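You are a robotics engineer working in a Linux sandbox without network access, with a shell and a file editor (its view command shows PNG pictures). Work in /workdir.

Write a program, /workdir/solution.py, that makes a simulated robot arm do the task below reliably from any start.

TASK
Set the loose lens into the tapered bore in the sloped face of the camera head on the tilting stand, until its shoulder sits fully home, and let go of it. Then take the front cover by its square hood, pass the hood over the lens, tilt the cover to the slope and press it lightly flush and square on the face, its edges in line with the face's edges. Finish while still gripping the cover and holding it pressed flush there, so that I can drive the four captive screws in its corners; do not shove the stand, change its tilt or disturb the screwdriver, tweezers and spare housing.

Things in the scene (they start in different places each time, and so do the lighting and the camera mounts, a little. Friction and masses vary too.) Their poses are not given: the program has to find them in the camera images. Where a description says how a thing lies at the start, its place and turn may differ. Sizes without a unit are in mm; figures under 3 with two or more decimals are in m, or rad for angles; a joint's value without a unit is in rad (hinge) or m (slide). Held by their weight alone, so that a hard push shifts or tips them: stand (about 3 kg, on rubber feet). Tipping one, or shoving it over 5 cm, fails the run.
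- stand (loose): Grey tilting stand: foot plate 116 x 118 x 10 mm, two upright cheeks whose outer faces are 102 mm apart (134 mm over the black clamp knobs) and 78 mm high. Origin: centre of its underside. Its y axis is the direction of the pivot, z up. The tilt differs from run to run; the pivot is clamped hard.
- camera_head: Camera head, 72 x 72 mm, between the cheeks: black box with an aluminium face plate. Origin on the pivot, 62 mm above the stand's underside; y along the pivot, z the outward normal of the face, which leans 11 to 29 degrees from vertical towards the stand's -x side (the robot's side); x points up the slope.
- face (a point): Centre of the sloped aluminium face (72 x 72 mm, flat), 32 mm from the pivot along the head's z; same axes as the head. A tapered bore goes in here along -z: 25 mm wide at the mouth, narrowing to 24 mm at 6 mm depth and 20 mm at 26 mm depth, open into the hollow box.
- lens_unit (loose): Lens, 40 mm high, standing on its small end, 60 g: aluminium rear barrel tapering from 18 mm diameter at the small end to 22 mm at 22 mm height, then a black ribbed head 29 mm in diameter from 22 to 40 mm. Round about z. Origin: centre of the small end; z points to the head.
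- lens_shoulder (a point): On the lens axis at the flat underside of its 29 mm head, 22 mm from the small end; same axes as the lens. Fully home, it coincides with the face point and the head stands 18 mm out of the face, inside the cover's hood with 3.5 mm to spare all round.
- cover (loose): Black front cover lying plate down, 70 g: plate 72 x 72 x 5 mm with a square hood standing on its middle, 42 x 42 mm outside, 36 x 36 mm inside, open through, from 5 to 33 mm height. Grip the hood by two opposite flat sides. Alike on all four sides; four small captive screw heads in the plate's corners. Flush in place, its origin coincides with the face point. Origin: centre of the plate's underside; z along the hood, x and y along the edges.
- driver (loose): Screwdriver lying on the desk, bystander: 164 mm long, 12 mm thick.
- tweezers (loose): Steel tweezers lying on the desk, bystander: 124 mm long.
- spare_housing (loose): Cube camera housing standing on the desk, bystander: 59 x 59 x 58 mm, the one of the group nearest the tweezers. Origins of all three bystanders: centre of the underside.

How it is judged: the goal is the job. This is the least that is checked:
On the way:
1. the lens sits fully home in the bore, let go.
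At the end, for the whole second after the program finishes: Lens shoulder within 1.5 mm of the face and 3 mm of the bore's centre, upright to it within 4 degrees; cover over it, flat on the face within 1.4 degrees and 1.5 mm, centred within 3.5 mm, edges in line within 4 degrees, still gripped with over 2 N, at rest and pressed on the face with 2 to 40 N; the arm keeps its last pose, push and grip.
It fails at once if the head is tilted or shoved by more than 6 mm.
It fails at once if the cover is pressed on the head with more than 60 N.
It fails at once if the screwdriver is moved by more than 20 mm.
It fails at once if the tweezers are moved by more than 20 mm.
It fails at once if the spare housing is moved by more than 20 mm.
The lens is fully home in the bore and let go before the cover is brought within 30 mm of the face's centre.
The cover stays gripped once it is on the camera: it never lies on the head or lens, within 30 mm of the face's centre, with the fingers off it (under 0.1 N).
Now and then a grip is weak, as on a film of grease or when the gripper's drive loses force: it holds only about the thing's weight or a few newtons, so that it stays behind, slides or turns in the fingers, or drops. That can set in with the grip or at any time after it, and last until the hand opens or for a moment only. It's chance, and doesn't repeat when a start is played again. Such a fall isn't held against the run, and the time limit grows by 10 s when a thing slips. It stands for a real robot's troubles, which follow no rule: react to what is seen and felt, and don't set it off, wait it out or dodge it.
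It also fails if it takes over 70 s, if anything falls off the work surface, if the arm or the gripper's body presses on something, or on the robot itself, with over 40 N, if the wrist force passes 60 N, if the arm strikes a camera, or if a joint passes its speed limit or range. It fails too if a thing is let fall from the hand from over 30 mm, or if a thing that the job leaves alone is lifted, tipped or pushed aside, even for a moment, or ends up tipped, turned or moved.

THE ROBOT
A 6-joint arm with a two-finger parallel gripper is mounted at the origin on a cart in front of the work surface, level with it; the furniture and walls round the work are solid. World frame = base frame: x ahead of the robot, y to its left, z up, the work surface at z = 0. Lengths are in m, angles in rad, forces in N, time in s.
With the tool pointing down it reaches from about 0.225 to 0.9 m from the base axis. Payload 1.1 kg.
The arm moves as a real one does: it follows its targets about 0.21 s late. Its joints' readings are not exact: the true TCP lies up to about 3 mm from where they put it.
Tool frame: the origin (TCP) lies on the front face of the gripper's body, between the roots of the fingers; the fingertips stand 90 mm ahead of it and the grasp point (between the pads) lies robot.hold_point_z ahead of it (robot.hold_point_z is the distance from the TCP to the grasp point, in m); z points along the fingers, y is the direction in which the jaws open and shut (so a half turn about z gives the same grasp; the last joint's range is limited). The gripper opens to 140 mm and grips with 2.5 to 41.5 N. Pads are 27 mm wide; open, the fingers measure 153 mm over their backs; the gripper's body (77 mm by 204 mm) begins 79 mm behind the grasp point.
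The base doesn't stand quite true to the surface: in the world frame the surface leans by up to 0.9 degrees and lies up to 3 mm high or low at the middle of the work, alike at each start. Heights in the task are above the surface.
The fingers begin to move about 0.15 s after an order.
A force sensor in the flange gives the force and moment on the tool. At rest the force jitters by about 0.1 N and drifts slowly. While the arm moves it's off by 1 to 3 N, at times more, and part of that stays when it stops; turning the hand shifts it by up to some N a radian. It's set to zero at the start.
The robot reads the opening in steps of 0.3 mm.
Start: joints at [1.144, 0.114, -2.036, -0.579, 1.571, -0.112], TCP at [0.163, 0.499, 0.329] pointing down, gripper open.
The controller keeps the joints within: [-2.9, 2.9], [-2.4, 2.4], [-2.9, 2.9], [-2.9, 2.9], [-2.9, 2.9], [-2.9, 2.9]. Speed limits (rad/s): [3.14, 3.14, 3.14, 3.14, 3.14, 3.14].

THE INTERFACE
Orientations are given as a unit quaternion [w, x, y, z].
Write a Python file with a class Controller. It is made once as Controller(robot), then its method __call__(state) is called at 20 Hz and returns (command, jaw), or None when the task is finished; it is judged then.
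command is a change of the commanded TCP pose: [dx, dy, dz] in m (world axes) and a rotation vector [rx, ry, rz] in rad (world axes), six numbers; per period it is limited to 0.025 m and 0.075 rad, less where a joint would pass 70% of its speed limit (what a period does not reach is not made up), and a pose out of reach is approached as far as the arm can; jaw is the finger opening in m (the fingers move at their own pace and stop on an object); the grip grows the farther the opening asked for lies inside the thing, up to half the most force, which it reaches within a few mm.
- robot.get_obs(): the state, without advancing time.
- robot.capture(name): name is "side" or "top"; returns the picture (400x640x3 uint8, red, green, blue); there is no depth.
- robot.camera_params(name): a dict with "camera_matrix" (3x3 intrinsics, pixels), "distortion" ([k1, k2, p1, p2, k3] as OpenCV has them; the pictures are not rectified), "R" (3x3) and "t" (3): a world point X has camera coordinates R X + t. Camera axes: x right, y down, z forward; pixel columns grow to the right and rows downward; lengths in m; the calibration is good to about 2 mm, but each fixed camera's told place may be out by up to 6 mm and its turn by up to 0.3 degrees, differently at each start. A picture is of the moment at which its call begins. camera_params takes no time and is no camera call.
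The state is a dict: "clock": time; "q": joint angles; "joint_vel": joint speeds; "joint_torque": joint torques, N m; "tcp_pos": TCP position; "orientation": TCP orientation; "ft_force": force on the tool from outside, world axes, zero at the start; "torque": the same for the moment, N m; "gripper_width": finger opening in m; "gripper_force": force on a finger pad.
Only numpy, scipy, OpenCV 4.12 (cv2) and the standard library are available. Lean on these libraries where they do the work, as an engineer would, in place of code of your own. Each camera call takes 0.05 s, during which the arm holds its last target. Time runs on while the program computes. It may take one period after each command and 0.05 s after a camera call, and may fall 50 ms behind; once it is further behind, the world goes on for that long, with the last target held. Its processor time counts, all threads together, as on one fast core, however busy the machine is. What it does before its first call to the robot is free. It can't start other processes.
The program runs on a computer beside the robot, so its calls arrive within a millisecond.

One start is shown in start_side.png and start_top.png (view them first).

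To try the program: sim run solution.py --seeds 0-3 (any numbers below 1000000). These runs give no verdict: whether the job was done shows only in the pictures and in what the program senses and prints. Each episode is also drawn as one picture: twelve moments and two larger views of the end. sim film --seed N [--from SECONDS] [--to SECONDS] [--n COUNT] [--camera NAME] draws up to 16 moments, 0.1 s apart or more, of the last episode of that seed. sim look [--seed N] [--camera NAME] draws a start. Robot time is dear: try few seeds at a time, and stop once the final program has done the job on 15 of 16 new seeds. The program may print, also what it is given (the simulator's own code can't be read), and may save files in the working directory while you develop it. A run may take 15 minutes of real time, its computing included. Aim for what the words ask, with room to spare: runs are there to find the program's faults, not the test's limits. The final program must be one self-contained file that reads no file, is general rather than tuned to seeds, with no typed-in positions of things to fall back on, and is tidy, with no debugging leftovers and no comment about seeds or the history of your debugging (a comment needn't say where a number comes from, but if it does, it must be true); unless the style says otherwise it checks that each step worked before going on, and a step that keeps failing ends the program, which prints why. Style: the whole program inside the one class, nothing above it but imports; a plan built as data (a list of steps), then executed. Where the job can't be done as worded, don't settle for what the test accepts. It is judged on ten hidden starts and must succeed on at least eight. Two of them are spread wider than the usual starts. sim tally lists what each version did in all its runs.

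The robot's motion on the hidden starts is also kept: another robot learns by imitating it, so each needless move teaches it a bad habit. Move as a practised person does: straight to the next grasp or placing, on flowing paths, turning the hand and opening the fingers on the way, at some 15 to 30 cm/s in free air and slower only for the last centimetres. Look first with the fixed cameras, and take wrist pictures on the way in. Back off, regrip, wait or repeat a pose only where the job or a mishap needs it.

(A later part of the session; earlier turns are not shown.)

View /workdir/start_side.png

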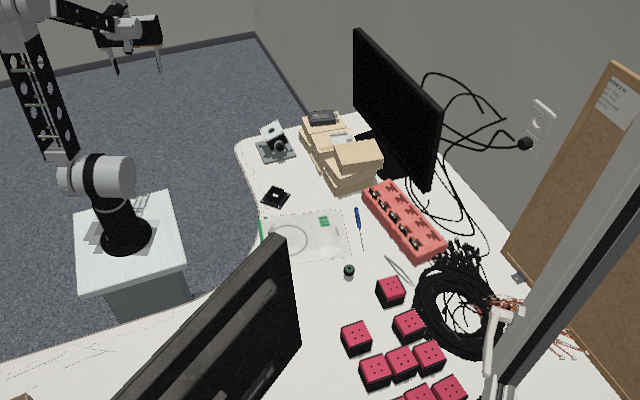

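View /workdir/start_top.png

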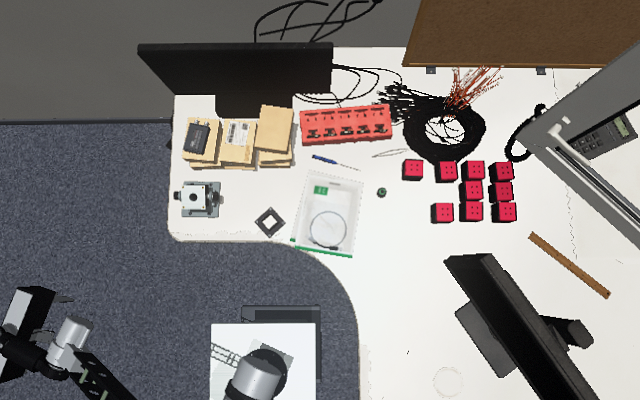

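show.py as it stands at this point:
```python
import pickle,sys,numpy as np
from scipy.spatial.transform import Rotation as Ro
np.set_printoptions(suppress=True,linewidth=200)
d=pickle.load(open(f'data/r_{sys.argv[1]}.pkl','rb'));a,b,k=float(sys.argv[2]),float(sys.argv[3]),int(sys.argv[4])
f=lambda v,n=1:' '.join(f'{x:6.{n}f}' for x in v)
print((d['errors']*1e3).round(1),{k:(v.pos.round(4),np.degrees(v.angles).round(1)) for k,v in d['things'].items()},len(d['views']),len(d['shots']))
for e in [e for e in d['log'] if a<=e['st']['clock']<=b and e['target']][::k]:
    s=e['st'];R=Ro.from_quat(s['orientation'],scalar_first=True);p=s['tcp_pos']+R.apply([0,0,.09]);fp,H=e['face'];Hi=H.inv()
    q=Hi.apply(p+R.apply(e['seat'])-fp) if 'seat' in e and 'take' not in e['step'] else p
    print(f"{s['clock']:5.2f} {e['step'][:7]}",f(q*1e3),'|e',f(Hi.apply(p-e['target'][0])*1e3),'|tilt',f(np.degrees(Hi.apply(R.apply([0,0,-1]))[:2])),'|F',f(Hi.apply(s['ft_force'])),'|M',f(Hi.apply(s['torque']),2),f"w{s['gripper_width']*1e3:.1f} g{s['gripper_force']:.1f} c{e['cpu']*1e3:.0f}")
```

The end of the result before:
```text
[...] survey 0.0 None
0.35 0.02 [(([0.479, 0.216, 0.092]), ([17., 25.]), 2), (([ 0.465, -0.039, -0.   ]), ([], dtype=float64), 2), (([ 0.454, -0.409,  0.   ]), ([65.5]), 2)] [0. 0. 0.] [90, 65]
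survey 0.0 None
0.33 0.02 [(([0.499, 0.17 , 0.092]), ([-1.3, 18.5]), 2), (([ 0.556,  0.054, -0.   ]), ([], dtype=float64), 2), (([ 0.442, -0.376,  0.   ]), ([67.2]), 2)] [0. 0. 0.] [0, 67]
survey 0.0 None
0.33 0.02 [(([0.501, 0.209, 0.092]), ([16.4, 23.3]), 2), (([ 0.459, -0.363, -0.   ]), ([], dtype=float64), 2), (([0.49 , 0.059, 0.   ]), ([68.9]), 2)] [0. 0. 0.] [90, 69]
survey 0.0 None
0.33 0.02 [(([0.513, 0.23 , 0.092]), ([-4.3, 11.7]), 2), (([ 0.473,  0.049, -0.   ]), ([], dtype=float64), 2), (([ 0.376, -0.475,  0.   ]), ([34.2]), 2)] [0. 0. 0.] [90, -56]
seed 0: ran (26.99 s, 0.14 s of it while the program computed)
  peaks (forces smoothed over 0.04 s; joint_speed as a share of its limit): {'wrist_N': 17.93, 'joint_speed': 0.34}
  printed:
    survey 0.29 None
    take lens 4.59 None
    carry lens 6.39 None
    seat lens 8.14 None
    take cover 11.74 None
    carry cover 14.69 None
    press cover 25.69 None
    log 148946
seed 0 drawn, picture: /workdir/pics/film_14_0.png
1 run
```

```bash
cd /workdir; python3 show.py 148946 0 0.6 1; python3 show.py 148946 3.6 8.6 1;  python3 show.py 148946 14.4 26 3
```

View /workdir/pics/film_14_0.png

```text
[0. 0. 0. 0. 0. 0. 0. 0. 0. 0. 0. 0. 0. 0. 0. 0. 0.] {'stand': (array([0.5352, 0.1263, 0.092 ]), array([-5.4, 23.6])), 'lens': (array([ 0.5591, -0.0671, -0.    ]), array([], dtype=float64)), 'cover': (array([ 0.4875, -0.395 ,  0.    ]), array([71.]))} 27 29
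 0.29 take le  162.2  498.5  237.7 |e   -0.6    0.8    0.3 |tilt   23.0    0.2 |F    0.1   -0.4   -0.3 |M  -0.00   0.00   0.01 w139.5 g0.0 c29
 0.34 take le  162.2  498.5  237.7 |e   -1.7    2.3    0.9 |tilt   23.0    0.2 |F   -0.0    0.0    0.2 |M  -0.01  -0.01   0.00 w139.5 g0.0 c0
 0.39 take le  162.2  498.5  237.7 |e   -3.9    5.1    2.0 |tilt   23.0    0.2 |F    0.0    0.0   -0.1 |M  -0.01   0.01   0.01 w139.5 g0.0 c0
 0.44 take le  162.3  498.5  237.7 |e   -6.9    9.1    3.6 |tilt   23.0    0.2 |F   -0.5   -0.0    0.2 |M   0.00   0.00   0.01 w139.5 g0.0 c0
 0.49 take le  162.7  498.0  237.7 |e  -10.4   13.9    5.4 |tilt   23.0    0.2 |F   -0.5    0.6   -0.1 |M   0.00   0.03  -0.00 w134.9 g0.0 c0
 0.54 take le  163.7  496.8  237.8 |e  -14.1   19.0    7.5 |tilt   23.0    0.1 |F   -1.0    0.4   -0.3 |M   0.01   0.04   0.00 w126.1 g0.0 c0
 0.59 take le  165.3  494.6  237.8 |e  -18.0   24.3    9.6 |tilt   22.9    0.1 |F   -1.6    1.1   -0.4 |M   0.03   0.02  -0.02 w115.8 g0.0 c0
[0. 0. 0. 0. 0. 0. 0. 0. 0. 0. 0. 0. 0. 0. 0. 0. 0.] {'stand': (array([0.5352, 0.1263, 0.092 ]), array([-5.4, 23.6])), 'lens': (array([ 0.5591, -0.0671, -0.    ]), array([], dtype=float64)), 'cover': (array([ 0.4875, -0.395 ,  0.    ]), array([71.]))} 27 29
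 3.64 take le  554.9  -62.6   66.2 |e    8.1    3.9   29.7 |tilt   23.0   -0.1 |F    3.6   -3.0   -3.4 |M  -0.10  -0.19   0.01 w53.0 g0.0 c0
 3.69 take le  555.8  -64.0   59.2 |e    7.4    2.7   25.6 |tilt   22.9   -0.1 |F    4.6   -3.1   -2.3 |M  -0.11  -0.18   0.00 w53.0 g0.0 c0
 3.74 take le  556.5  -65.0   53.0 |e    6.7    1.8   22.1 |tilt   22.9   -0.1 |F    4.3   -2.9   -2.2 |M  -0.10  -0.19   0.01 w53.0 g0.0 c0
 3.79 take le  557.1  -65.7   47.6 |e    5.6    1.2   18.0 |tilt   22.9   -0.1 |F    4.9   -3.2   -2.1 |M  -0.12  -0.19   0.01 w53.0 g0.0 c0
 3.84 take le  557.7  -66.1   43.0 |e    4.8    0.8   14.6 |tilt   22.9   -0.1 |F    4.8   -2.6   -2.1 |M  -0.10  -0.17   0.03 w53.0 g0.0 c0
 3.89 take le  558.2  -66.3   39.2 |e    4.2    0.7   12.0 |tilt   22.9   -0.1 |F    4.8   -2.4   -2.8 |M  -0.12  -0.19  -0.00 w53.0 g0.0 c0
 3.94 take le  558.5  -66.4   36.0 |e    3.3    0.6    9.0 |tilt   22.8   -0.1 |F    3.9   -2.1   -2.7 |M  -0.10  -0.17   0.01 w53.0 g0.0 c0
 3.99 take le  558.8  -66.5   33.6 |e    2.6    0.6    6.6 |tilt   22.8   -0.1 |F    4.7   -1.8   -1.6 |M  -0.10  -0.19  -0.00 w53.0 g0.0 c0
 4.04 take le  559.1  -66.5   31.7 |e    2.1    0.6    4.8 |tilt   22.8   -0.1 |F    4.8   -2.2   -1.9 |M  -0.11  -0.18  -0.00 w53.0 g0.0 c0
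 4.09 take le  559.2  -66.6   30.4 |e    1.7    0.6    3.5 |tilt   22.8   -0.1 |F    4.7   -2.2   -2.2 |M  -0.08  -0.18  -0.01 w53.0 g0.0 c0
 4.14 take le  559.3  -66.6   29.5 |e    1.4    0.5    2.6 |tilt   22.8   -0.1 |F    4.6   -3.0   -2.3 |M  -0.10  -0.19  -0.01 w53.0 g0.0 c0
 4.19 take le  559.4  -66.6   29.0 |e    1.3    0.5    2.1 |tilt   22.8   -0.1 |F    4.6   -2.6   -2.1 |M  -0.09  -0.18   0.00 w53.0 g0.0 c0
 4.24 take le  559.5  -66.6   28.7 |e    1.3    0.5    1.8 |tilt   22.7   -0.1 |F    5.1   -2.5   -1.7 |M  -0.10  -0.19  -0.00 w53.0 g0.0 c0
 4.29 take le  559.6  -66.6   28.5 |e    1.3    0.5    1.6 |tilt   22.7   -0.1 |F    4.7   -2.4   -2.2 |M  -0.11  -0.18  -0.01 w53.0 g0.0 c0
 4.34 take le  559.7  -66.6   28.3 |e    1.2    0.5    1.4 |tilt   22.7   -0.1 |F    4.8   -2.5   -2.3 |M  -0.12  -0.19   0.00 w48.3 g0.0 c0
 4.39 take le  559.7  -66.6   28.2 |e    1.2    0.5    1.3 |tilt   22.7   -0.1 |F    4.7   -2.6   -2.3 |M  -0.11  -0.21   0.01 w39.6 g0.0 c0
 4.44 take le  559.6  -66.6   28.1 |e    1.1    0.6    1.2 |tilt   22.7   -0.1 |F    5.0   -2.1   -2.3 |M  -0.05  -0.18  -0.02 w29.5 g0.1 c0
 4.49 take le  559.7  -66.6   28.1 |e    1.2    0.6    1.2 |tilt   22.7   -0.1 |F    4.8   -2.2   -1.7 |M  -0.07  -0.16  -0.01 w27.8 g20.8 c0
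 4.54 take le  559.8  -66.6   28.0 |e    1.2    0.6    1.2 |tilt   22.7   -0.1 |F    4.9   -2.3   -0.7 |M  -0.05  -0.10  -0.02 w27.8 g20.8 c0
 4.59 carry l   10.6 -190.2  -81.0 |e    0.7    0.5   -0.2 |tilt   22.7   -0.1 |F    5.2   -2.1   -0.7 |M  -0.05  -0.08  -0.03 w27.8 g20.8 c3
 4.64 carry l   10.6 -190.2  -81.0 |e    0.0    0.5   -1.7 |tilt   22.7   -0.1 |F    5.3   -2.5   -0.3 |M  -0.07  -0.07  -0.02 w27.8 g20.8 c2
 4.69 carry l   10.6 -190.2  -81.0 |e   -1.4    0.5   -5.1 |tilt   22.7   -0.1 |F    5.0   -2.3   -0.2 |M  -0.04  -0.07  -0.01 w27.8 g20.7 c0
 4.74 carry l   10.6 -190.2  -81.0 |e   -3.5    0.3   -9.9 |tilt   22.7   -0.1 |F    4.8   -2.4   -0.9 |M  -0.07  -0.11  -0.01 w27.8 g20.8 c0
 4.79 carry l   10.3 -190.2  -80.7 |e   -6.4    0.1  -15.8 |tilt   22.8   -0.1 |F    4.1   -2.7   -3.1 |M  -0.09  -0.18   0.00 w27.8 g20.8 c0
 4.84 carry l   10.2 -190.1  -79.6 |e  -11.3   -0.9  -26.7 |tilt   22.9   -0.1 |F    4.3   -2.4   -3.1 |M  -0.10  -0.19   0.00 w27.8 g20.8 c0
 4.89 carry l   10.8 -190.1  -77.2 |e  -16.3   -3.1  -39.4 |tilt   23.0   -0.1 |F    4.3   -2.4   -3.6 |M  -0.09  -0.18  -0.00 w27.8 g20.8 c36
 4.99 carry l   14.7 -190.1  -67.6 |e  -16.5   -5.6  -41.6 |tilt   23.0   -0.1 |F    5.0   -2.7   -3.3 |M  -0.10  -0.17   0.01 w27.8 g20.7 c0
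 5.04 carry l   18.1 -189.9  -61.4 |e  -16.9   -9.1  -47.2 |tilt   22.8   -0.1 |F    4.5   -3.4   -3.6 |M  -0.12  -0.22   0.00 w27.8 g20.7 c0
 5.09 carry l   21.2 -189.2  -54.0 |e  -16.9  -13.2  -51.4 |tilt   22.8   -0.1 |F    3.5   -2.7   -4.4 |M  -0.12  -0.21   0.01 w27.8 g20.8 c0
 5.14 carry l   25.1 -188.0  -45.1 |e  -15.4  -17.7  -53.0 |tilt   22.5   -0.1 |F    2.0   -3.9   -5.1 |M  -0.13  -0.21   0.03 w27.8 g20.8 c1
 5.19 carry l   30.0 -186.1  -34.9 |e  -12.4  -25.7  -56.1 |tilt   22.0   -0.0 |F    4.5   -4.6   -3.4 |M  -0.13  -0.21   0.02 w27.8 g20.8 c0
 5.24 carry l   34.6 -183.3  -23.9 |e   -8.0  -34.7  -56.1 |tilt   21.3    0.0 |F    5.4   -4.0   -3.0 |M  -0.13  -0.19   0.02 w27.8 g20.7 c26
 5.34 carry l   41.0 -174.3   -1.8 |e   -0.9  -34.6  -40.0 |tilt   19.3    0.1 |F    5.0   -2.4   -1.3 |M  -0.08  -0.11  -0.01 w27.8 g20.7 c1
 5.39 carry l   43.3 -169.2    7.8 |e    3.0  -39.4  -35.6 |tilt   18.2    0.1 |F    4.4   -2.5   -2.8 |M  -0.14  -0.15   0.01 w27.8 g20.8 c0
 5.44 carry l   44.9 -163.2   16.4 |e    7.0  -44.4  -31.3 |tilt   17.0    0.1 |F    5.0   -3.2   -1.3 |M  -0.16  -0.14   0.02 w27.8 g20.7 c0
 5.49 carry l   45.7 -156.0   24.2 |e   12.7  -54.3  -27.5 |tilt   15.6    0.2 |F    5.5   -3.9   -1.1 |M  -0.14  -0.10   0.01 w27.8 g20.8 c0
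 5.54 carry l   45.8 -147.7   31.3 |e   18.5  -63.4  -22.7 |tilt   14.1    0.2 |F    5.4   -2.9   -1.0 |M  -0.12  -0.07  -0.02 w27.8 g20.7 c30
 5.64 carry l   43.6 -127.7   42.6 |e   20.8  -57.6  -12.7 |tilt   10.7    0.2 |F    4.2   -2.2   -0.5 |M  -0.05  -0.01  -0.03 w27.8 g20.8 c0
 5.69 carry l   41.1 -117.9   46.4 |e   22.3  -60.1   -9.5 |tilt    9.3    0.2 |F    5.8   -2.9   -0.3 |M  -0.14   0.02  -0.01 w27.8 g20.8 c0
 5.74 carry l   38.7 -107.3   49.5 |e   23.8  -61.4   -6.3 |tilt    7.6    0.2 |F    6.4   -3.5   -0.3 |M  -0.12   0.02  -0.03 w27.8 g20.8 c0
 5.79 carry l   35.8  -95.6   52.1 |e   25.9  -64.8   -2.4 |tilt    6.0    0.2 |F    6.1   -4.0   -0.3 |M  -0.11   0.05  -0.03 w27.8 g20.8 c1
 5.84 carry l   32.0  -83.3   54.0 |e   26.0  -64.2    2.1 |tilt    4.5    0.2 |F    5.9   -3.4   -1.3 |M  -0.10   0.07  -0.02 w27.8 g20.8 c25
 5.94 carry l   23.5  -58.5   55.5 |e   19.2  -45.3    6.1 |tilt    2.1    0.1 |F    5.8   -1.5   -0.5 |M  -0.01   0.15  -0.04 w27.8 g20.8 c0
 5.99 carry l   19.4  -48.1   55.4 |e   16.7  -39.6    8.8 |tilt    1.4    0.1 |F    5.6   -1.2   -0.5 |M  -0.07   0.16  -0.04 w27.8 g20.8 c0
 6.04 carry l   16.2  -38.5   55.0 |e   14.5  -33.5   11.5 |tilt    0.8    0.0 |F    5.6   -2.6    0.1 |M  -0.06   0.18  -0.04 w27.8 g20.8 c1
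 6.09 carry l   13.4  -29.9   54.1 |e   12.8  -28.0   15.2 |tilt    0.4   -0.1 |F    5.2   -1.6   -0.7 |M  -0.05   0.16  -0.04 w27.8 g20.8 c0
 6.14 carry l   11.0  -22.5   52.6 |e   10.8  -22.0   17.9 |tilt    0.1   -0.1 |F    4.7   -1.8    0.5 |M  -0.03   0.15  -0.04 w27.8 g20.8 c34
 6.24 carry l    6.6  -11.4   47.8 |e    6.5  -11.3   15.4 |tilt   -0.1   -0.1 |F    4.3   -1.8    0.1 |M  -0.03   0.17  -0.04 w27.8 g20.8 c0
 6.29 carry l    4.3   -7.8   44.7 |e    4.3   -7.9   14.2 |tilt   -0.1   -0.1 |F    4.5   -2.8    0.4 |M  -0.04   0.16  -0.03 w27.8 g20.8 c0
 6.34 carry l    3.0   -5.2   41.8 |e    2.9   -5.2   11.8 |tilt   -0.1   -0.1 |F    5.0   -2.2   -0.2 |M  -0.05   0.15  -0.06 w27.8 g20.8 c1
 6.39 seat le    2.2   -3.4   39.0 |e    2.2   -3.4    9.5 |tilt   -0.1   -0.1 |F    5.1   -2.7   -0.3 |M  -0.08   0.17  -0.03 w27.8 g20.8 c0
 6.44 seat le    1.7   -2.1   36.4 |e    1.7   -2.1    7.4 |tilt   -0.1   -0.1 |F    4.6   -2.0   -0.5 |M  -0.06   0.14  -0.04 w27.8 g20.8 c0
 6.49 seat le    1.3   -1.3   34.3 |e    1.3   -1.3    5.8 |tilt   -0.1   -0.1 |F    4.6   -2.3   -0.5 |M  -0.07   0.16  -0.04 w27.8 g20.8 c0
 6.54 seat le    1.0   -0.8   32.8 |e    1.0   -0.8    4.8 |tilt   -0.1   -0.1 |F    4.8   -2.6   -0.2 |M  -0.07   0.16  -0.02 w27.8 g20.8 c0
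 6.59 seat le    1.0   -0.5   31.7 |e    1.0   -0.5    4.2 |tilt   -0.1   -0.1 |F    4.8   -2.2   -0.4 |M  -0.08   0.16  -0.05 w27.8 g20.8 c0
 6.64 seat le    1.0   -0.2   31.0 |e    1.0   -0.2    4.0 |tilt   -0.1   -0.1 |F    5.2   -2.4    0.0 |M  -0.06   0.15  -0.03 w27.8 g20.8 c0
 6.69 seat le    1.1   -0.0   30.4 |e    1.1   -0.0    3.9 |tilt   -0.1   -0.1 |F    5.4   -2.0   -0.1 |M  -0.07   0.15  -0.04 w27.8 g20.8 c0
 6.74 seat le    1.1    0.1   29.8 |e    1.1    0.1    3.8 |tilt   -0.2   -0.1 |F    4.9   -2.0   -0.1 |M  -0.07   0.16  -0.04 w27.8 g20.8 c0
 6.79 seat le    1.1    0.2   29.3 |e    1.1    0.2    3.8 |tilt   -0.2   -0.1 |F    4.8   -2.2   -0.1 |M  -0.08   0.17  -0.03 w27.8 g20.8 c0
 6.84 seat le    1.1    0.3   28.7 |e    1.1    0.3    3.8 |tilt   -0.2   -0.1 |F    4.7   -2.1   -0.2 |M  -0.08   0.18  -0.04 w27.8 g20.8 c0
 6.89 seat le    1.1    0.4   28.2 |e    1.1    0.4    3.7 |tilt   -0.2   -0.1 |F    5.2   -2.3    0.4 |M  -0.06   0.18  -0.03 w27.8 g20.8 c0
 6.94 seat le    1.0    0.4   27.6 |e    1.0    0.4    3.7 |tilt   -0.2   -0.1 |F    4.9   -2.0    0.1 |M  -0.07   0.16  -0.02 w27.8 g20.8 c0
 6.99 seat le    1.0    0.5   27.1 |e    1.0    0.5    3.6 |tilt   -0.2   -0.1 |F    5.1   -2.1   -0.0 |M  -0.07   0.17  -0.04 w27.8 g20.8 c0
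 7.04 seat le    0.9    0.5   26.6 |e    0.9    0.5    3.6 |tilt   -0.2   -0.1 |F    4.9   -2.3    0.0 |M  -0.07   0.16  -0.03 w27.8 g20.8 c0
 7.09 seat le    0.9    0.6   26.0 |e    0.9    0.6    3.5 |tilt   -0.2   -0.1 |F    4.5   -2.0    0.1 |M  -0.06   0.16  -0.02 w27.8 g20.8 c0
 7.14 seat le    1.1    0.7   25.7 |e    1.1    0.7    3.2 |tilt   -0.2   -0.1 |F    3.8   -2.2    5.9 |M  -0.14   0.46  -0.02 w27.8 g20.8 c0
 7.19 seat le    1.3    0.8   25.6 |e    1.3    0.8    3.1 |tilt   -0.3   -0.1 |F    2.6   -2.2    9.7 |M  -0.12   0.74  -0.04 w27.8 g20.8 c0
 7.24 seat le    1.5    0.9   25.5 |e    1.5    0.9    3.0 |tilt   -0.3   -0.1 |F    1.7   -2.3   12.3 |M  -0.17   0.89  -0.03 w27.8 g20.8 c0
 7.29 seat le    1.7    1.0   25.4 |e    1.6    1.0    2.9 |tilt   -0.4   -0.1 |F    0.8   -2.6   14.3 |M  -0.24   1.00  -0.04 w27.8 g20.8 c0
 7.34 seat le    1.8    1.1   25.4 |e    1.7    1.1    2.9 |tilt   -0.4   -0.2 |F    1.0   -3.3   15.3 |M  -0.29   1.06  -0.05 w27.8 g20.8 c0
 7.39 seat le    1.8    1.2   25.4 |e    1.8    1.1    2.9 |tilt   -0.4   -0.2 |F    0.8   -3.2   16.2 |M  -0.30   1.10  -0.04 w27.8 g20.8 c0
 7.44 seat le    1.9    1.2   25.4 |e    1.8    1.2    2.9 |tilt   -0.4   -0.2 |F    0.4   -3.3   16.3 |M  -0.32   1.11  -0.03 w27.8 g20.8 c0
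 7.49 seat le    1.9    1.2   25.4 |e    1.8    1.2    2.9 |tilt   -0.5   -0.2 |F    0.6   -3.3   16.5 |M  -0.31   1.13  -0.03 w27.8 g20.8 c0
 7.54 seat le    1.9    1.2   25.4 |e    1.9    1.2    2.9 |tilt   -0.5   -0.2 |F    0.8   -2.8   16.6 |M  -0.32   1.13  -0.04 w27.8 g20.8 c0
 7.59 seat le    1.9    1.2   25.4 |e    1.9    1.2    2.9 |tilt   -0.5   -0.2 |F    0.6   -3.3   16.5 |M  -0.32   1.14  -0.04 w27.8 g20.8 c0
 7.64 seat le    1.9    1.2   25.4 |e    1.9    1.2    2.9 |tilt   -0.5   -0.2 |F    0.8   -3.2   16.6 |M  -0.33   1.12  -0.03 w27.8 g20.8 c0
 7.69 seat le    1.9    1.2   25.4 |e    1.9    1.2    2.9 |tilt   -0.5   -0.2 |F    1.0   -3.0   16.4 |M  -0.32   1.13  -0.05 w27.8 g20.8 c1
 7.74 seat le    1.9    1.2   25.4 |e    1.9    1.2    2.9 |tilt   -0.5   -0.2 |F    0.7   -3.3   16.7 |M  -0.33   1.13  -0.05 w27.8 g20.8 c0
 7.79 seat le    1.9    1.2   25.4 |e    1.9    1.2    2.9 |tilt   -0.5   -0.2 |F    0.6   -3.2   16.3 |M  -0.32   1.14  -0.03 w27.8 g20.8 c0
 7.84 seat le    1.9    1.2   25.4 |e    1.9    1.2    2.9 |tilt   -0.5   -0.2 |F    0.8   -3.3   16.6 |M  -0.32   1.14  -0.05 w27.8 g20.8 c0
 7.89 seat le    1.9    1.2   25.4 |e    1.9    1.2    2.9 |tilt   -0.5   -0.2 |F    0.8   -3.4   16.5 |M  -0.33   1.14  -0.04 w27.8 g20.8 c0
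 7.94 seat le    1.7    1.3   24.8 |e    1.7    1.2    2.3 |tilt   -0.4   -0.2 |F    5.3   -1.3    0.7 |M  -0.01   0.14  -0.03 w32.5 g0.1 c0
 7.99 seat le    1.4    1.2   24.2 |e    1.4    1.2    1.7 |tilt   -0.3   -0.1 |F    5.0   -2.6    0.4 |M  -0.08   0.10  -0.03 w41.2 g0.0 c0
 8.04 seat le    1.2    1.2   23.8 |e    1.2    1.2    1.3 |tilt   -0.2   -0.1 |F    5.3   -2.2    0.3 |M  -0.09   0.09  -0.03 w50.0 g0.0 c1
 8.09 seat le    1.1    1.2   23.6 |e    1.1    1.2    1.1 |tilt   -0.2   -0.1 |F    5.5   -1.9    0.5 |M  -0.07   0.09  -0.04 w53.2 g0.0 c0
 8.14 take co  525.1  129.0  119.8 |e    1.0    1.2    0.2 |tilt   -0.2   -0.1 |F    5.6   -2.1    0.6 |M  -0.08   0.11  -0.03 w54.3 g0.0 c22
 8.19 take co  525.1  129.0  119.7 |e    0.9    1.4   -2.0 |tilt   -0.2   -0.1 |F    5.7   -2.0    0.6 |M  -0.08   0.10  -0.03 w54.9 g0.0 c0
 8.24 take co  525.0  129.0  119.6 |e    0.8    2.4   -5.7 |tilt   -0.2   -0.1 |F    5.5   -2.2    0.7 |M  -0.07   0.11  -0.03 w54.9 g0.0 c0
 8.29 take co  524.9  129.0  119.5 |e    0.4    5.0  -10.3 |tilt   -0.1   -0.1 |F    5.4   -2.2    0.2 |M  -0.09   0.10  -0.04 w54.9 g0.0 c0
 8.34 take co  524.7  128.9  119.9 |e    0.2    9.6  -14.5 |tilt   -0.1   -0.1 |F    5.4   -2.4    0.8 |M  -0.09   0.12  -0.03 w59.8 g0.0 c0
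 8.39 take co  524.3  128.5  121.3 |e   -0.2   19.9  -19.7 |tilt   -0.1   -0.1 |F    5.3   -2.3    0.3 |M  -0.06   0.11  -0.03 w63.9 g0.0 c0
 8.44 take co  523.3  127.5  123.7 |e   -1.0   33.8  -22.8 |tilt   -0.1   -0.1 |F    4.8   -2.0   -0.0 |M  -0.05   0.11  -0.04 w65.2 g0.0 c47
 8.54 take co  520.0  121.4  131.2 |e   -1.2   39.5  -18.2 |tilt   -0.1   -0.1 |F    5.2   -1.8   -0.1 |M  -0.07   0.11  -0.03 w65.8 g0.0 c0
 8.59 take co  518.5  116.9  135.4 |e   -1.3   47.6  -16.6 |tilt   -0.2   -0.1 |F    5.0   -1.4   -0.5 |M  -0.02   0.10  -0.04 w66.1 g0.0 c0
[0. 0. 0. 0. 0. 0. 0. 0. 0. 0. 0. 0. 0. 0. 0. 0. 0.] {'stand': (array([0.5352, 0.1263, 0.092 ]), array([-5.4, 23.6])), 'lens': (array([ 0.5591, -0.0671, -0.    ]), array([], dtype=float64)), 'cover': (array([ 0.4875, -0.395 ,  0.    ]), array([71.]))} 27 29
14.44 carry c    2.7  -26.8   45.9 |e    2.6  -24.4   12.5 |tilt    0.1   -0.2 |F   -2.5    0.6   -1.7 |M   0.03   0.45  -0.00 w42.0 g20.8 c0
14.59 carry c    1.9  -10.7   39.7 |e    1.9  -10.7   12.5 |tilt   -0.0   -0.2 |F   -2.1    0.5   -1.1 |M   0.02   0.43   0.02 w42.0 g20.8 c0
14.74 press c    1.0   -2.9   32.5 |e    1.0   -2.9    6.5 |tilt    0.0   -0.2 |F   -2.3   -0.1   -0.9 |M   0.03   0.42   0.02 w42.0 g20.8 c0
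14.89 press c    0.6   -0.5   28.5 |e    0.6   -0.5    4.0 |tilt    0.0   -0.1 |F   -1.9   -0.3   -0.4 |M   0.00   0.43   0.02 w42.0 g20.8 c0
15.04 press c    0.8    0.2   26.7 |e    0.8    0.2    3.7 |tilt   -0.0   -0.1 |F   -2.5   -0.1   -0.4 |M  -0.01   0.43   0.01 w42.0 g20.8 c0
15.19 press c    0.8    0.5   25.1 |e    0.8    0.5    3.6 |tilt   -0.0   -0.2 |F   -1.9    0.2   -0.1 |M   0.00   0.44   0.02 w42.0 g20.8 c0
15.34 press c    0.7    0.7   23.5 |e    0.7    0.6    3.5 |tilt   -0.0   -0.1 |F   -2.4   -0.2   -0.5 |M  -0.00   0.45   0.00 w42.0 g20.8 c0
15.49 press c    0.6    0.8   22.0 |e    0.6    0.8    3.5 |tilt   -0.0   -0.1 |F   -2.5   -0.2   -0.3 |M   0.01   0.44   0.00 w42.0 g20.8 c0
15.64 press c    0.6    1.0   20.5 |e    0.6    0.9    3.5 |tilt   -0.0   -0.1 |F   -1.5   -0.2   -1.0 |M   0.01   0.43  -0.00 w42.0 g20.8 c0
15.79 press c    0.5    1.2   19.0 |e    0.5    1.2    3.5 |tilt   -0.0   -0.2 |F   -1.7    0.5   -1.0 |M   0.02   0.43   0.02 w42.0 g20.8 c0
15.94 press c    0.4    1.4   17.5 |e    0.4    1.3    3.5 |tilt   -0.0   -0.2 |F   -2.2    0.8   -0.6 |M   0.03   0.44   0.02 w42.0 g20.8 c0
16.09 press c    0.5    1.1   16.0 |e    0.5    1.1    3.5 |tilt   -0.0   -0.2 |F   -2.0    0.5   -0.3 |M   0.02   0.45   0.02 w42.0 g20.8 c1
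16.24 press c    0.6    0.9   14.5 |e    0.6    0.9    3.5 |tilt   -0.0   -0.2 |F   -2.1   -0.0   -0.2 |M   0.02   0.44   0.01 w42.0 g20.8 c0
16.39 press c    0.6    0.8   12.9 |e    0.6    0.8    3.4 |tilt   -0.0   -0.2 |F   -2.4   -0.2   -0.0 |M   0.01   0.44   0.01 w42.0 g20.8 c0
16.54 press c    0.6    0.8   11.4 |e    0.6    0.7    3.4 |tilt   -0.0   -0.2 |F   -2.1    0.2   -0.6 |M   0.01   0.44  -0.00 w42.0 g20.8 c0
16.69 press c    0.6    0.8    9.9 |e    0.6    0.7    3.4 |tilt   -0.0   -0.2 |F   -2.7    0.6   -0.5 |M   0.01   0.44   0.01 w42.0 g20.8 c1
16.84 press c    0.6    0.8    8.4 |e    0.6    0.7    3.4 |tilt   -0.0   -0.2 |F   -1.8    0.3   -0.9 |M   0.00   0.43  -0.00 w42.0 g20.7 c0
16.99 press c    0.9    0.8    7.2 |e    0.8    0.8    3.2 |tilt   -0.1   -0.2 |F   -3.5   -0.9    5.2 |M  -0.08   0.65   0.00 w42.0 g20.8 c0
17.14 press c    1.5    1.0    7.0 |e    1.5    1.0    3.0 |tilt   -0.3   -0.2 |F   -6.3   -0.8   14.4 |M  -0.25   1.03  -0.03 w42.0 g20.8 c0
17.29 press c    1.8    1.1    6.9 |e    1.7    1.1    2.9 |tilt   -0.3   -0.2 |F   -7.3   -1.8   16.2 |M  -0.30   1.14  -0.01 w42.0 g20.8 c0
17.44 press c    1.8    1.1    6.9 |e    1.7    1.1    2.9 |tilt   -0.4   -0.2 |F   -7.9   -1.7   16.9 |M  -0.34   1.24  -0.03 w42.0 g20.8 c1
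17.59 press c    1.8    1.1    6.9 |e    1.7    1.1    2.9 |tilt   -0.4   -0.2 |F   -7.8   -1.4   17.0 |M  -0.34   1.27  -0.03 w42.0 g20.8 c0
17.74 press c    1.8    1.1    6.9 |e    1.7    1.1    2.9 |tilt   -0.4   -0.2 |F   -8.1   -1.8   17.3 |M  -0.35   1.25  -0.02 w42.0 g20.8 c0
17.89 press c    1.8    1.1    6.9 |e    1.7    1.1    2.9 |tilt   -0.4   -0.2 |F   -8.1   -1.5   17.2 |M  -0.35   1.27  -0.04 w42.0 g20.8 c0
18.04 press c    1.8    1.1    6.9 |e    1.7    1.1    2.9 |tilt   -0.4   -0.2 |F   -8.1   -1.6   17.0 |M  -0.34   1.27  -0.03 w42.0 g20.8 c0
18.19 press c    1.8    1.1    6.9 |e    1.7    1.1    2.9 |tilt   -0.4   -0.2 |F   -8.0   -1.7   17.3 |M  -0.34   1.27  -0.03 w42.0 g20.8 c0
18.34 press c    1.8    1.1    6.9 |e    1.7    1.1    2.9 |tilt   -0.4   -0.2 |F   -8.0   -1.9   17.0 |M  -0.34   1.27  -0.03 w42.0 g20.8 c0
18.49 press c    1.8    1.1    6.9 |e    1.7    1.2    2.9 |tilt   -0.4   -0.2 |F   -8.0   -1.7   17.1 |M  -0.36   1.27  -0.03 w42.0 g20.8 c0
18.64 press c    2.1    1.3    6.9 |e    2.0    1.3    2.9 |tilt   -0.4   -0.4 |F   -6.9   -1.2   15.0 |M  -0.39   0.98  -0.04 w42.0 g20.8 c0
18.79 press c    2.7    1.4    6.9 |e    2.6    1.4    2.9 |tilt   -0.4   -0.7 |F   -6.3   -0.3   14.3 |M  -0.36   0.92  -0.05 w42.0 g20.8 c0
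18.94 press c    2.8    1.5    6.9 |e    2.7    1.4    2.9 |tilt   -0.4   -0.8 |F   -6.0   -0.7   14.1 |M  -0.40   0.92  -0.03 w42.0 g20.8 c0
19.09 press c    2.9    1.5    6.9 |e    2.8    1.6    2.9 |tilt   -0.4   -0.8 |F   -6.1   -0.7   13.6 |M  -0.40   0.94  -0.06 w42.0 g20.8 c0
19.24 press c    3.1    1.7    6.9 |e    3.0    1.7    2.9 |tilt   -0.5   -1.0 |F   -6.0    0.0   12.9 |M  -0.37   0.92  -0.05 w42.0 g20.8 c0
19.39 press c    3.3    1.8    6.9 |e    3.2    1.8    2.9 |tilt   -0.5   -1.3 |F   -6.0    0.5   12.8 |M  -0.24   0.90  -0.04 w42.0 g20.8 c0
19.54 press c    3.3    1.8    6.9 |e    3.2    1.8    2.9 |tilt   -0.5   -1.4 |F   -5.7    0.2   12.8 |M  -0.26   0.89  -0.04 w42.0 g20.8 c0
19.69 press c    3.2    1.8    6.9 |e    3.1    1.5    2.9 |tilt   -0.5   -1.4 |F   -5.4    0.4   12.6 |M  -0.23   0.86  -0.04 w42.0 g20.8 c0
19.84 press c    3.2    1.7    6.8 |e    3.1    1.5    2.9 |tilt   -0.5   -1.2 |F   -4.0    2.9   10.5 |M   0.38   0.52   0.03 w42.0 g20.8 c1
19.99 press c    3.2    1.7    6.8 |e    3.1    1.6    2.8 |tilt   -0.5   -0.7 |F   -4.7    1.2   14.5 |M   0.37   0.68   0.06 w42.0 g20.8 c0
20.14 press c    3.2    1.7    6.7 |e    3.1    1.6    2.8 |tilt   -0.5   -0.5 |F   -5.2    0.7   15.4 |M   0.46   0.71   0.07 w42.0 g20.8 c0
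20.29 press c    3.2    1.7    6.8 |e    3.1    1.5    2.8 |tilt   -0.5   -0.5 |F   -5.1    0.9   15.1 |M   0.47   0.71   0.09 w42.0 g20.8 c0
20.44 press c    3.3    1.7    6.7 |e    3.1    1.5    2.8 |tilt   -0.5   -0.3 |F   -5.0    1.2   15.7 |M   0.51   0.73   0.08 w42.0 g20.8 c0
20.59 press c    3.2    1.5    6.7 |e    3.1    1.4    2.7 |tilt   -0.5    0.0 |F   -4.3    0.3   14.5 |M   0.38   0.67   0.06 w42.0 g20.8 c0
20.74 press c    3.2    1.5    6.7 |e    3.1    1.4    2.7 |tilt   -0.5    0.1 |F   -5.2    0.3   15.2 |M   0.38   0.72   0.05 w42.0 g20.8 c1
20.89 press c    3.2    1.5    6.7 |e    3.1    1.3    2.7 |tilt   -0.5    0.1 |F   -5.0    0.2   15.0 |M   0.40   0.73   0.07 w42.0 g20.8 c0
21.04 press c    3.2    1.4    6.7 |e    3.1    1.2    2.7 |tilt   -0.5    0.3 |F   -5.1    0.4   15.0 |M   0.39   0.69   0.04 w42.0 g20.8 c0
21.19 press c    3.2    1.3    6.6 |e    3.1    1.2    2.6 |tilt   -0.5    0.6 |F   -4.8   -0.2   15.1 |M   0.28   0.73   0.05 w42.0 g20.8 c0
21.34 press c    3.2    1.2    6.6 |e    3.1    1.1    2.6 |tilt   -0.5    0.7 |F   -5.1   -0.1   15.1 |M   0.26   0.73   0.05 w42.0 g20.8 c0
21.49 press c    3.2    1.2    6.6 |e    3.1    1.4    2.6 |tilt   -0.5    0.7 |F   -5.3    0.2   15.3 |M   0.27   0.72   0.05 w42.0 g20.8 c0
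21.64 press c    3.2    1.3    6.6 |e    3.1    1.5    2.6 |tilt   -0.5    0.6 |F   -6.6   -2.0   15.7 |M  -0.31   1.01  -0.03 w42.0 g20.8 c0
21.79 press c    3.2    1.4    6.6 |e    3.1    1.4    2.6 |tilt   -0.4    0.0 |F   -5.3   -0.1   12.3 |M  -0.23   0.85  -0.08 w42.0 g20.8 c0
21.94 press c    3.2    1.4    6.7 |e    3.1    1.4    2.7 |tilt   -0.4   -0.2 |F   -5.1   -0.1   11.5 |M  -0.30   0.83  -0.10 w42.0 g20.8 c0
22.09 press c    3.2    1.4    6.7 |e    3.0    1.3    2.7 |tilt   -0.4   -0.2 |F   -5.2   -0.1   11.9 |M  -0.33   0.85  -0.10 w42.0 g20.8 c0
22.24 press c    3.2    1.4    6.7 |e    3.0    1.3    2.7 |tilt   -0.4   -0.2 |F   -4.5    0.1   14.6 |M  -0.31   0.54  -0.09 w42.0 g20.8 c0
22.39 press c    3.2    1.4    6.8 |e    3.0    1.3    2.8 |tilt   -0.1   -0.2 |F   -4.7   -0.2   14.6 |M  -0.32   0.62  -0.10 w42.0 g20.8 c0
22.54 press c    3.2    1.4    6.8 |e    3.0    1.3    2.8 |tilt   -0.0   -0.2 |F   -4.5   -0.5   15.0 |M  -0.34   0.65  -0.09 w42.0 g20.8 c0
22.69 press c    3.2    1.4    6.8 |e    2.9    1.3    2.8 |tilt    0.0   -0.2 |F   -4.8   -0.2   15.3 |M  -0.34   0.65  -0.08 w42.0 g20.8 c0
22.84 press c    3.2    1.4    6.8 |e    3.0    1.4    2.8 |tilt    0.2   -0.2 |F   -5.2   -0.4   17.6 |M  -0.43   0.74  -0.08 w42.0 g20.8 c0
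22.99 press c    3.2    1.4    7.0 |e    3.0    1.4    3.0 |tilt    0.4   -0.2 |F   -5.6   -0.5   17.0 |M  -0.42   0.81  -0.09 w42.0 g20.8 c0
23.14 press c    3.2    1.4    7.0 |e    3.1    1.4    3.0 |tilt    0.5   -0.2 |F   -5.7   -0.7   17.3 |M  -0.43   0.81  -0.07 w42.0 g20.8 c0
23.29 press c    3.2    1.4    7.0 |e    3.3    1.4    3.0 |tilt    0.6   -0.2 |F   -5.6   -0.7   17.7 |M  -0.44   0.82  -0.09 w42.0 g20.8 c0
23.44 press c    3.4    1.4    7.0 |e    3.5    1.4    3.0 |tilt    0.3   -0.3 |F   -5.4    0.5   11.3 |M  -0.22   0.86  -0.02 w42.0 g20.8 c0
23.59 press c    3.6    1.4    6.8 |e    3.6    1.3    2.8 |tilt   -0.2   -0.4 |F   -4.9    1.3   13.3 |M   0.02   0.84  -0.01 w42.0 g20.8 c0
23.74 press c    3.6    1.4    6.7 |e    3.5    1.3    2.7 |tilt   -0.4   -0.4 |F   -5.3    1.3   12.1 |M   0.05   0.84  -0.00 w42.0 g20.8 c0
23.89 press c    3.6    1.4    6.7 |e    3.7    1.3    2.7 |tilt   -0.4   -0.4 |F   -5.3    1.4   11.5 |M   0.05   0.84  -0.02 w42.0 g20.8 c0
24.04 press c    3.7    1.3    6.7 |e    3.7    1.2    2.7 |tilt   -0.6   -0.3 |F   -4.5    1.4    8.9 |M   0.08   0.69  -0.00 w42.0 g20.8 c0
24.19 press c    3.8    1.3    6.5 |e    3.7    1.2    2.5 |tilt   -0.9   -0.3 |F   -4.1    1.4    9.9 |M   0.07   0.63  -0.00 w42.0 g20.8 c0
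24.34 press c    3.7    1.3    6.5 |e    3.7    1.2    2.5 |tilt   -1.0   -0.3 |F   -3.8    1.0    9.4 |M   0.09   0.63   0.00 w42.0 g20.8 c0
24.49 press c    3.7    1.3    6.5 |e    3.8    1.2    2.5 |tilt   -1.0   -0.3 |F   -3.6    1.5    9.2 |M   0.10   0.61  -0.01 w42.0 g20.8 c0
24.64 press c    3.7    1.3    6.5 |e    3.7    1.2    2.5 |tilt   -1.1   -0.3 |F   -3.5    1.7    7.4 |M   0.17   0.57   0.02 w42.0 g20.8 c0
24.79 press c    3.7    1.3    6.4 |e    3.7    1.2    2.4 |tilt   -1.4   -0.3 |F   -3.8    1.7    8.6 |M   0.14   0.53   0.01 w42.0 g20.8 c1
24.94 press c    3.7    1.3    6.3 |e    3.7    1.2    2.3 |tilt   -1.5   -0.3 |F   -3.5    2.0    7.7 |M   0.15   0.53   0.02 w42.0 g20.8 c0
25.09 press c    3.7    1.3    6.3 |e    3.4    1.2    2.3 |tilt   -1.5   -0.3 |F   -3.6    2.1    7.6 |M   0.16   0.55   0.01 w42.0 g20.8 c1
25.24 press c    3.7    1.2    6.3 |e    3.4    1.2    2.3 |tilt   -1.4   -0.3 |F   -2.4    0.7   12.1 |M  -0.04   0.19   0.01 w42.0 g20.8 c0
25.39 press c    3.7    1.3    6.6 |e    3.5    1.2    2.6 |tilt   -0.8   -0.2 |F   -2.3   -0.2   10.0 |M  -0.25   0.21  -0.03 w42.0 g20.8 c0
25.54 press c    3.7    1.3    6.6 |e    3.5    1.2    2.6 |tilt   -0.6   -0.2 |F   -2.4   -0.3   11.3 |M  -0.27   0.23  -0.03 w42.0 g20.8 c0
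25.69 press c    3.7    1.3    6.6 |e    3.5    1.2    2.6 |tilt   -0.6   -0.2 |F   -2.4   -0.3   11.8 |M  -0.29   0.24  -0.02 w42.0 g20.8 c0
```

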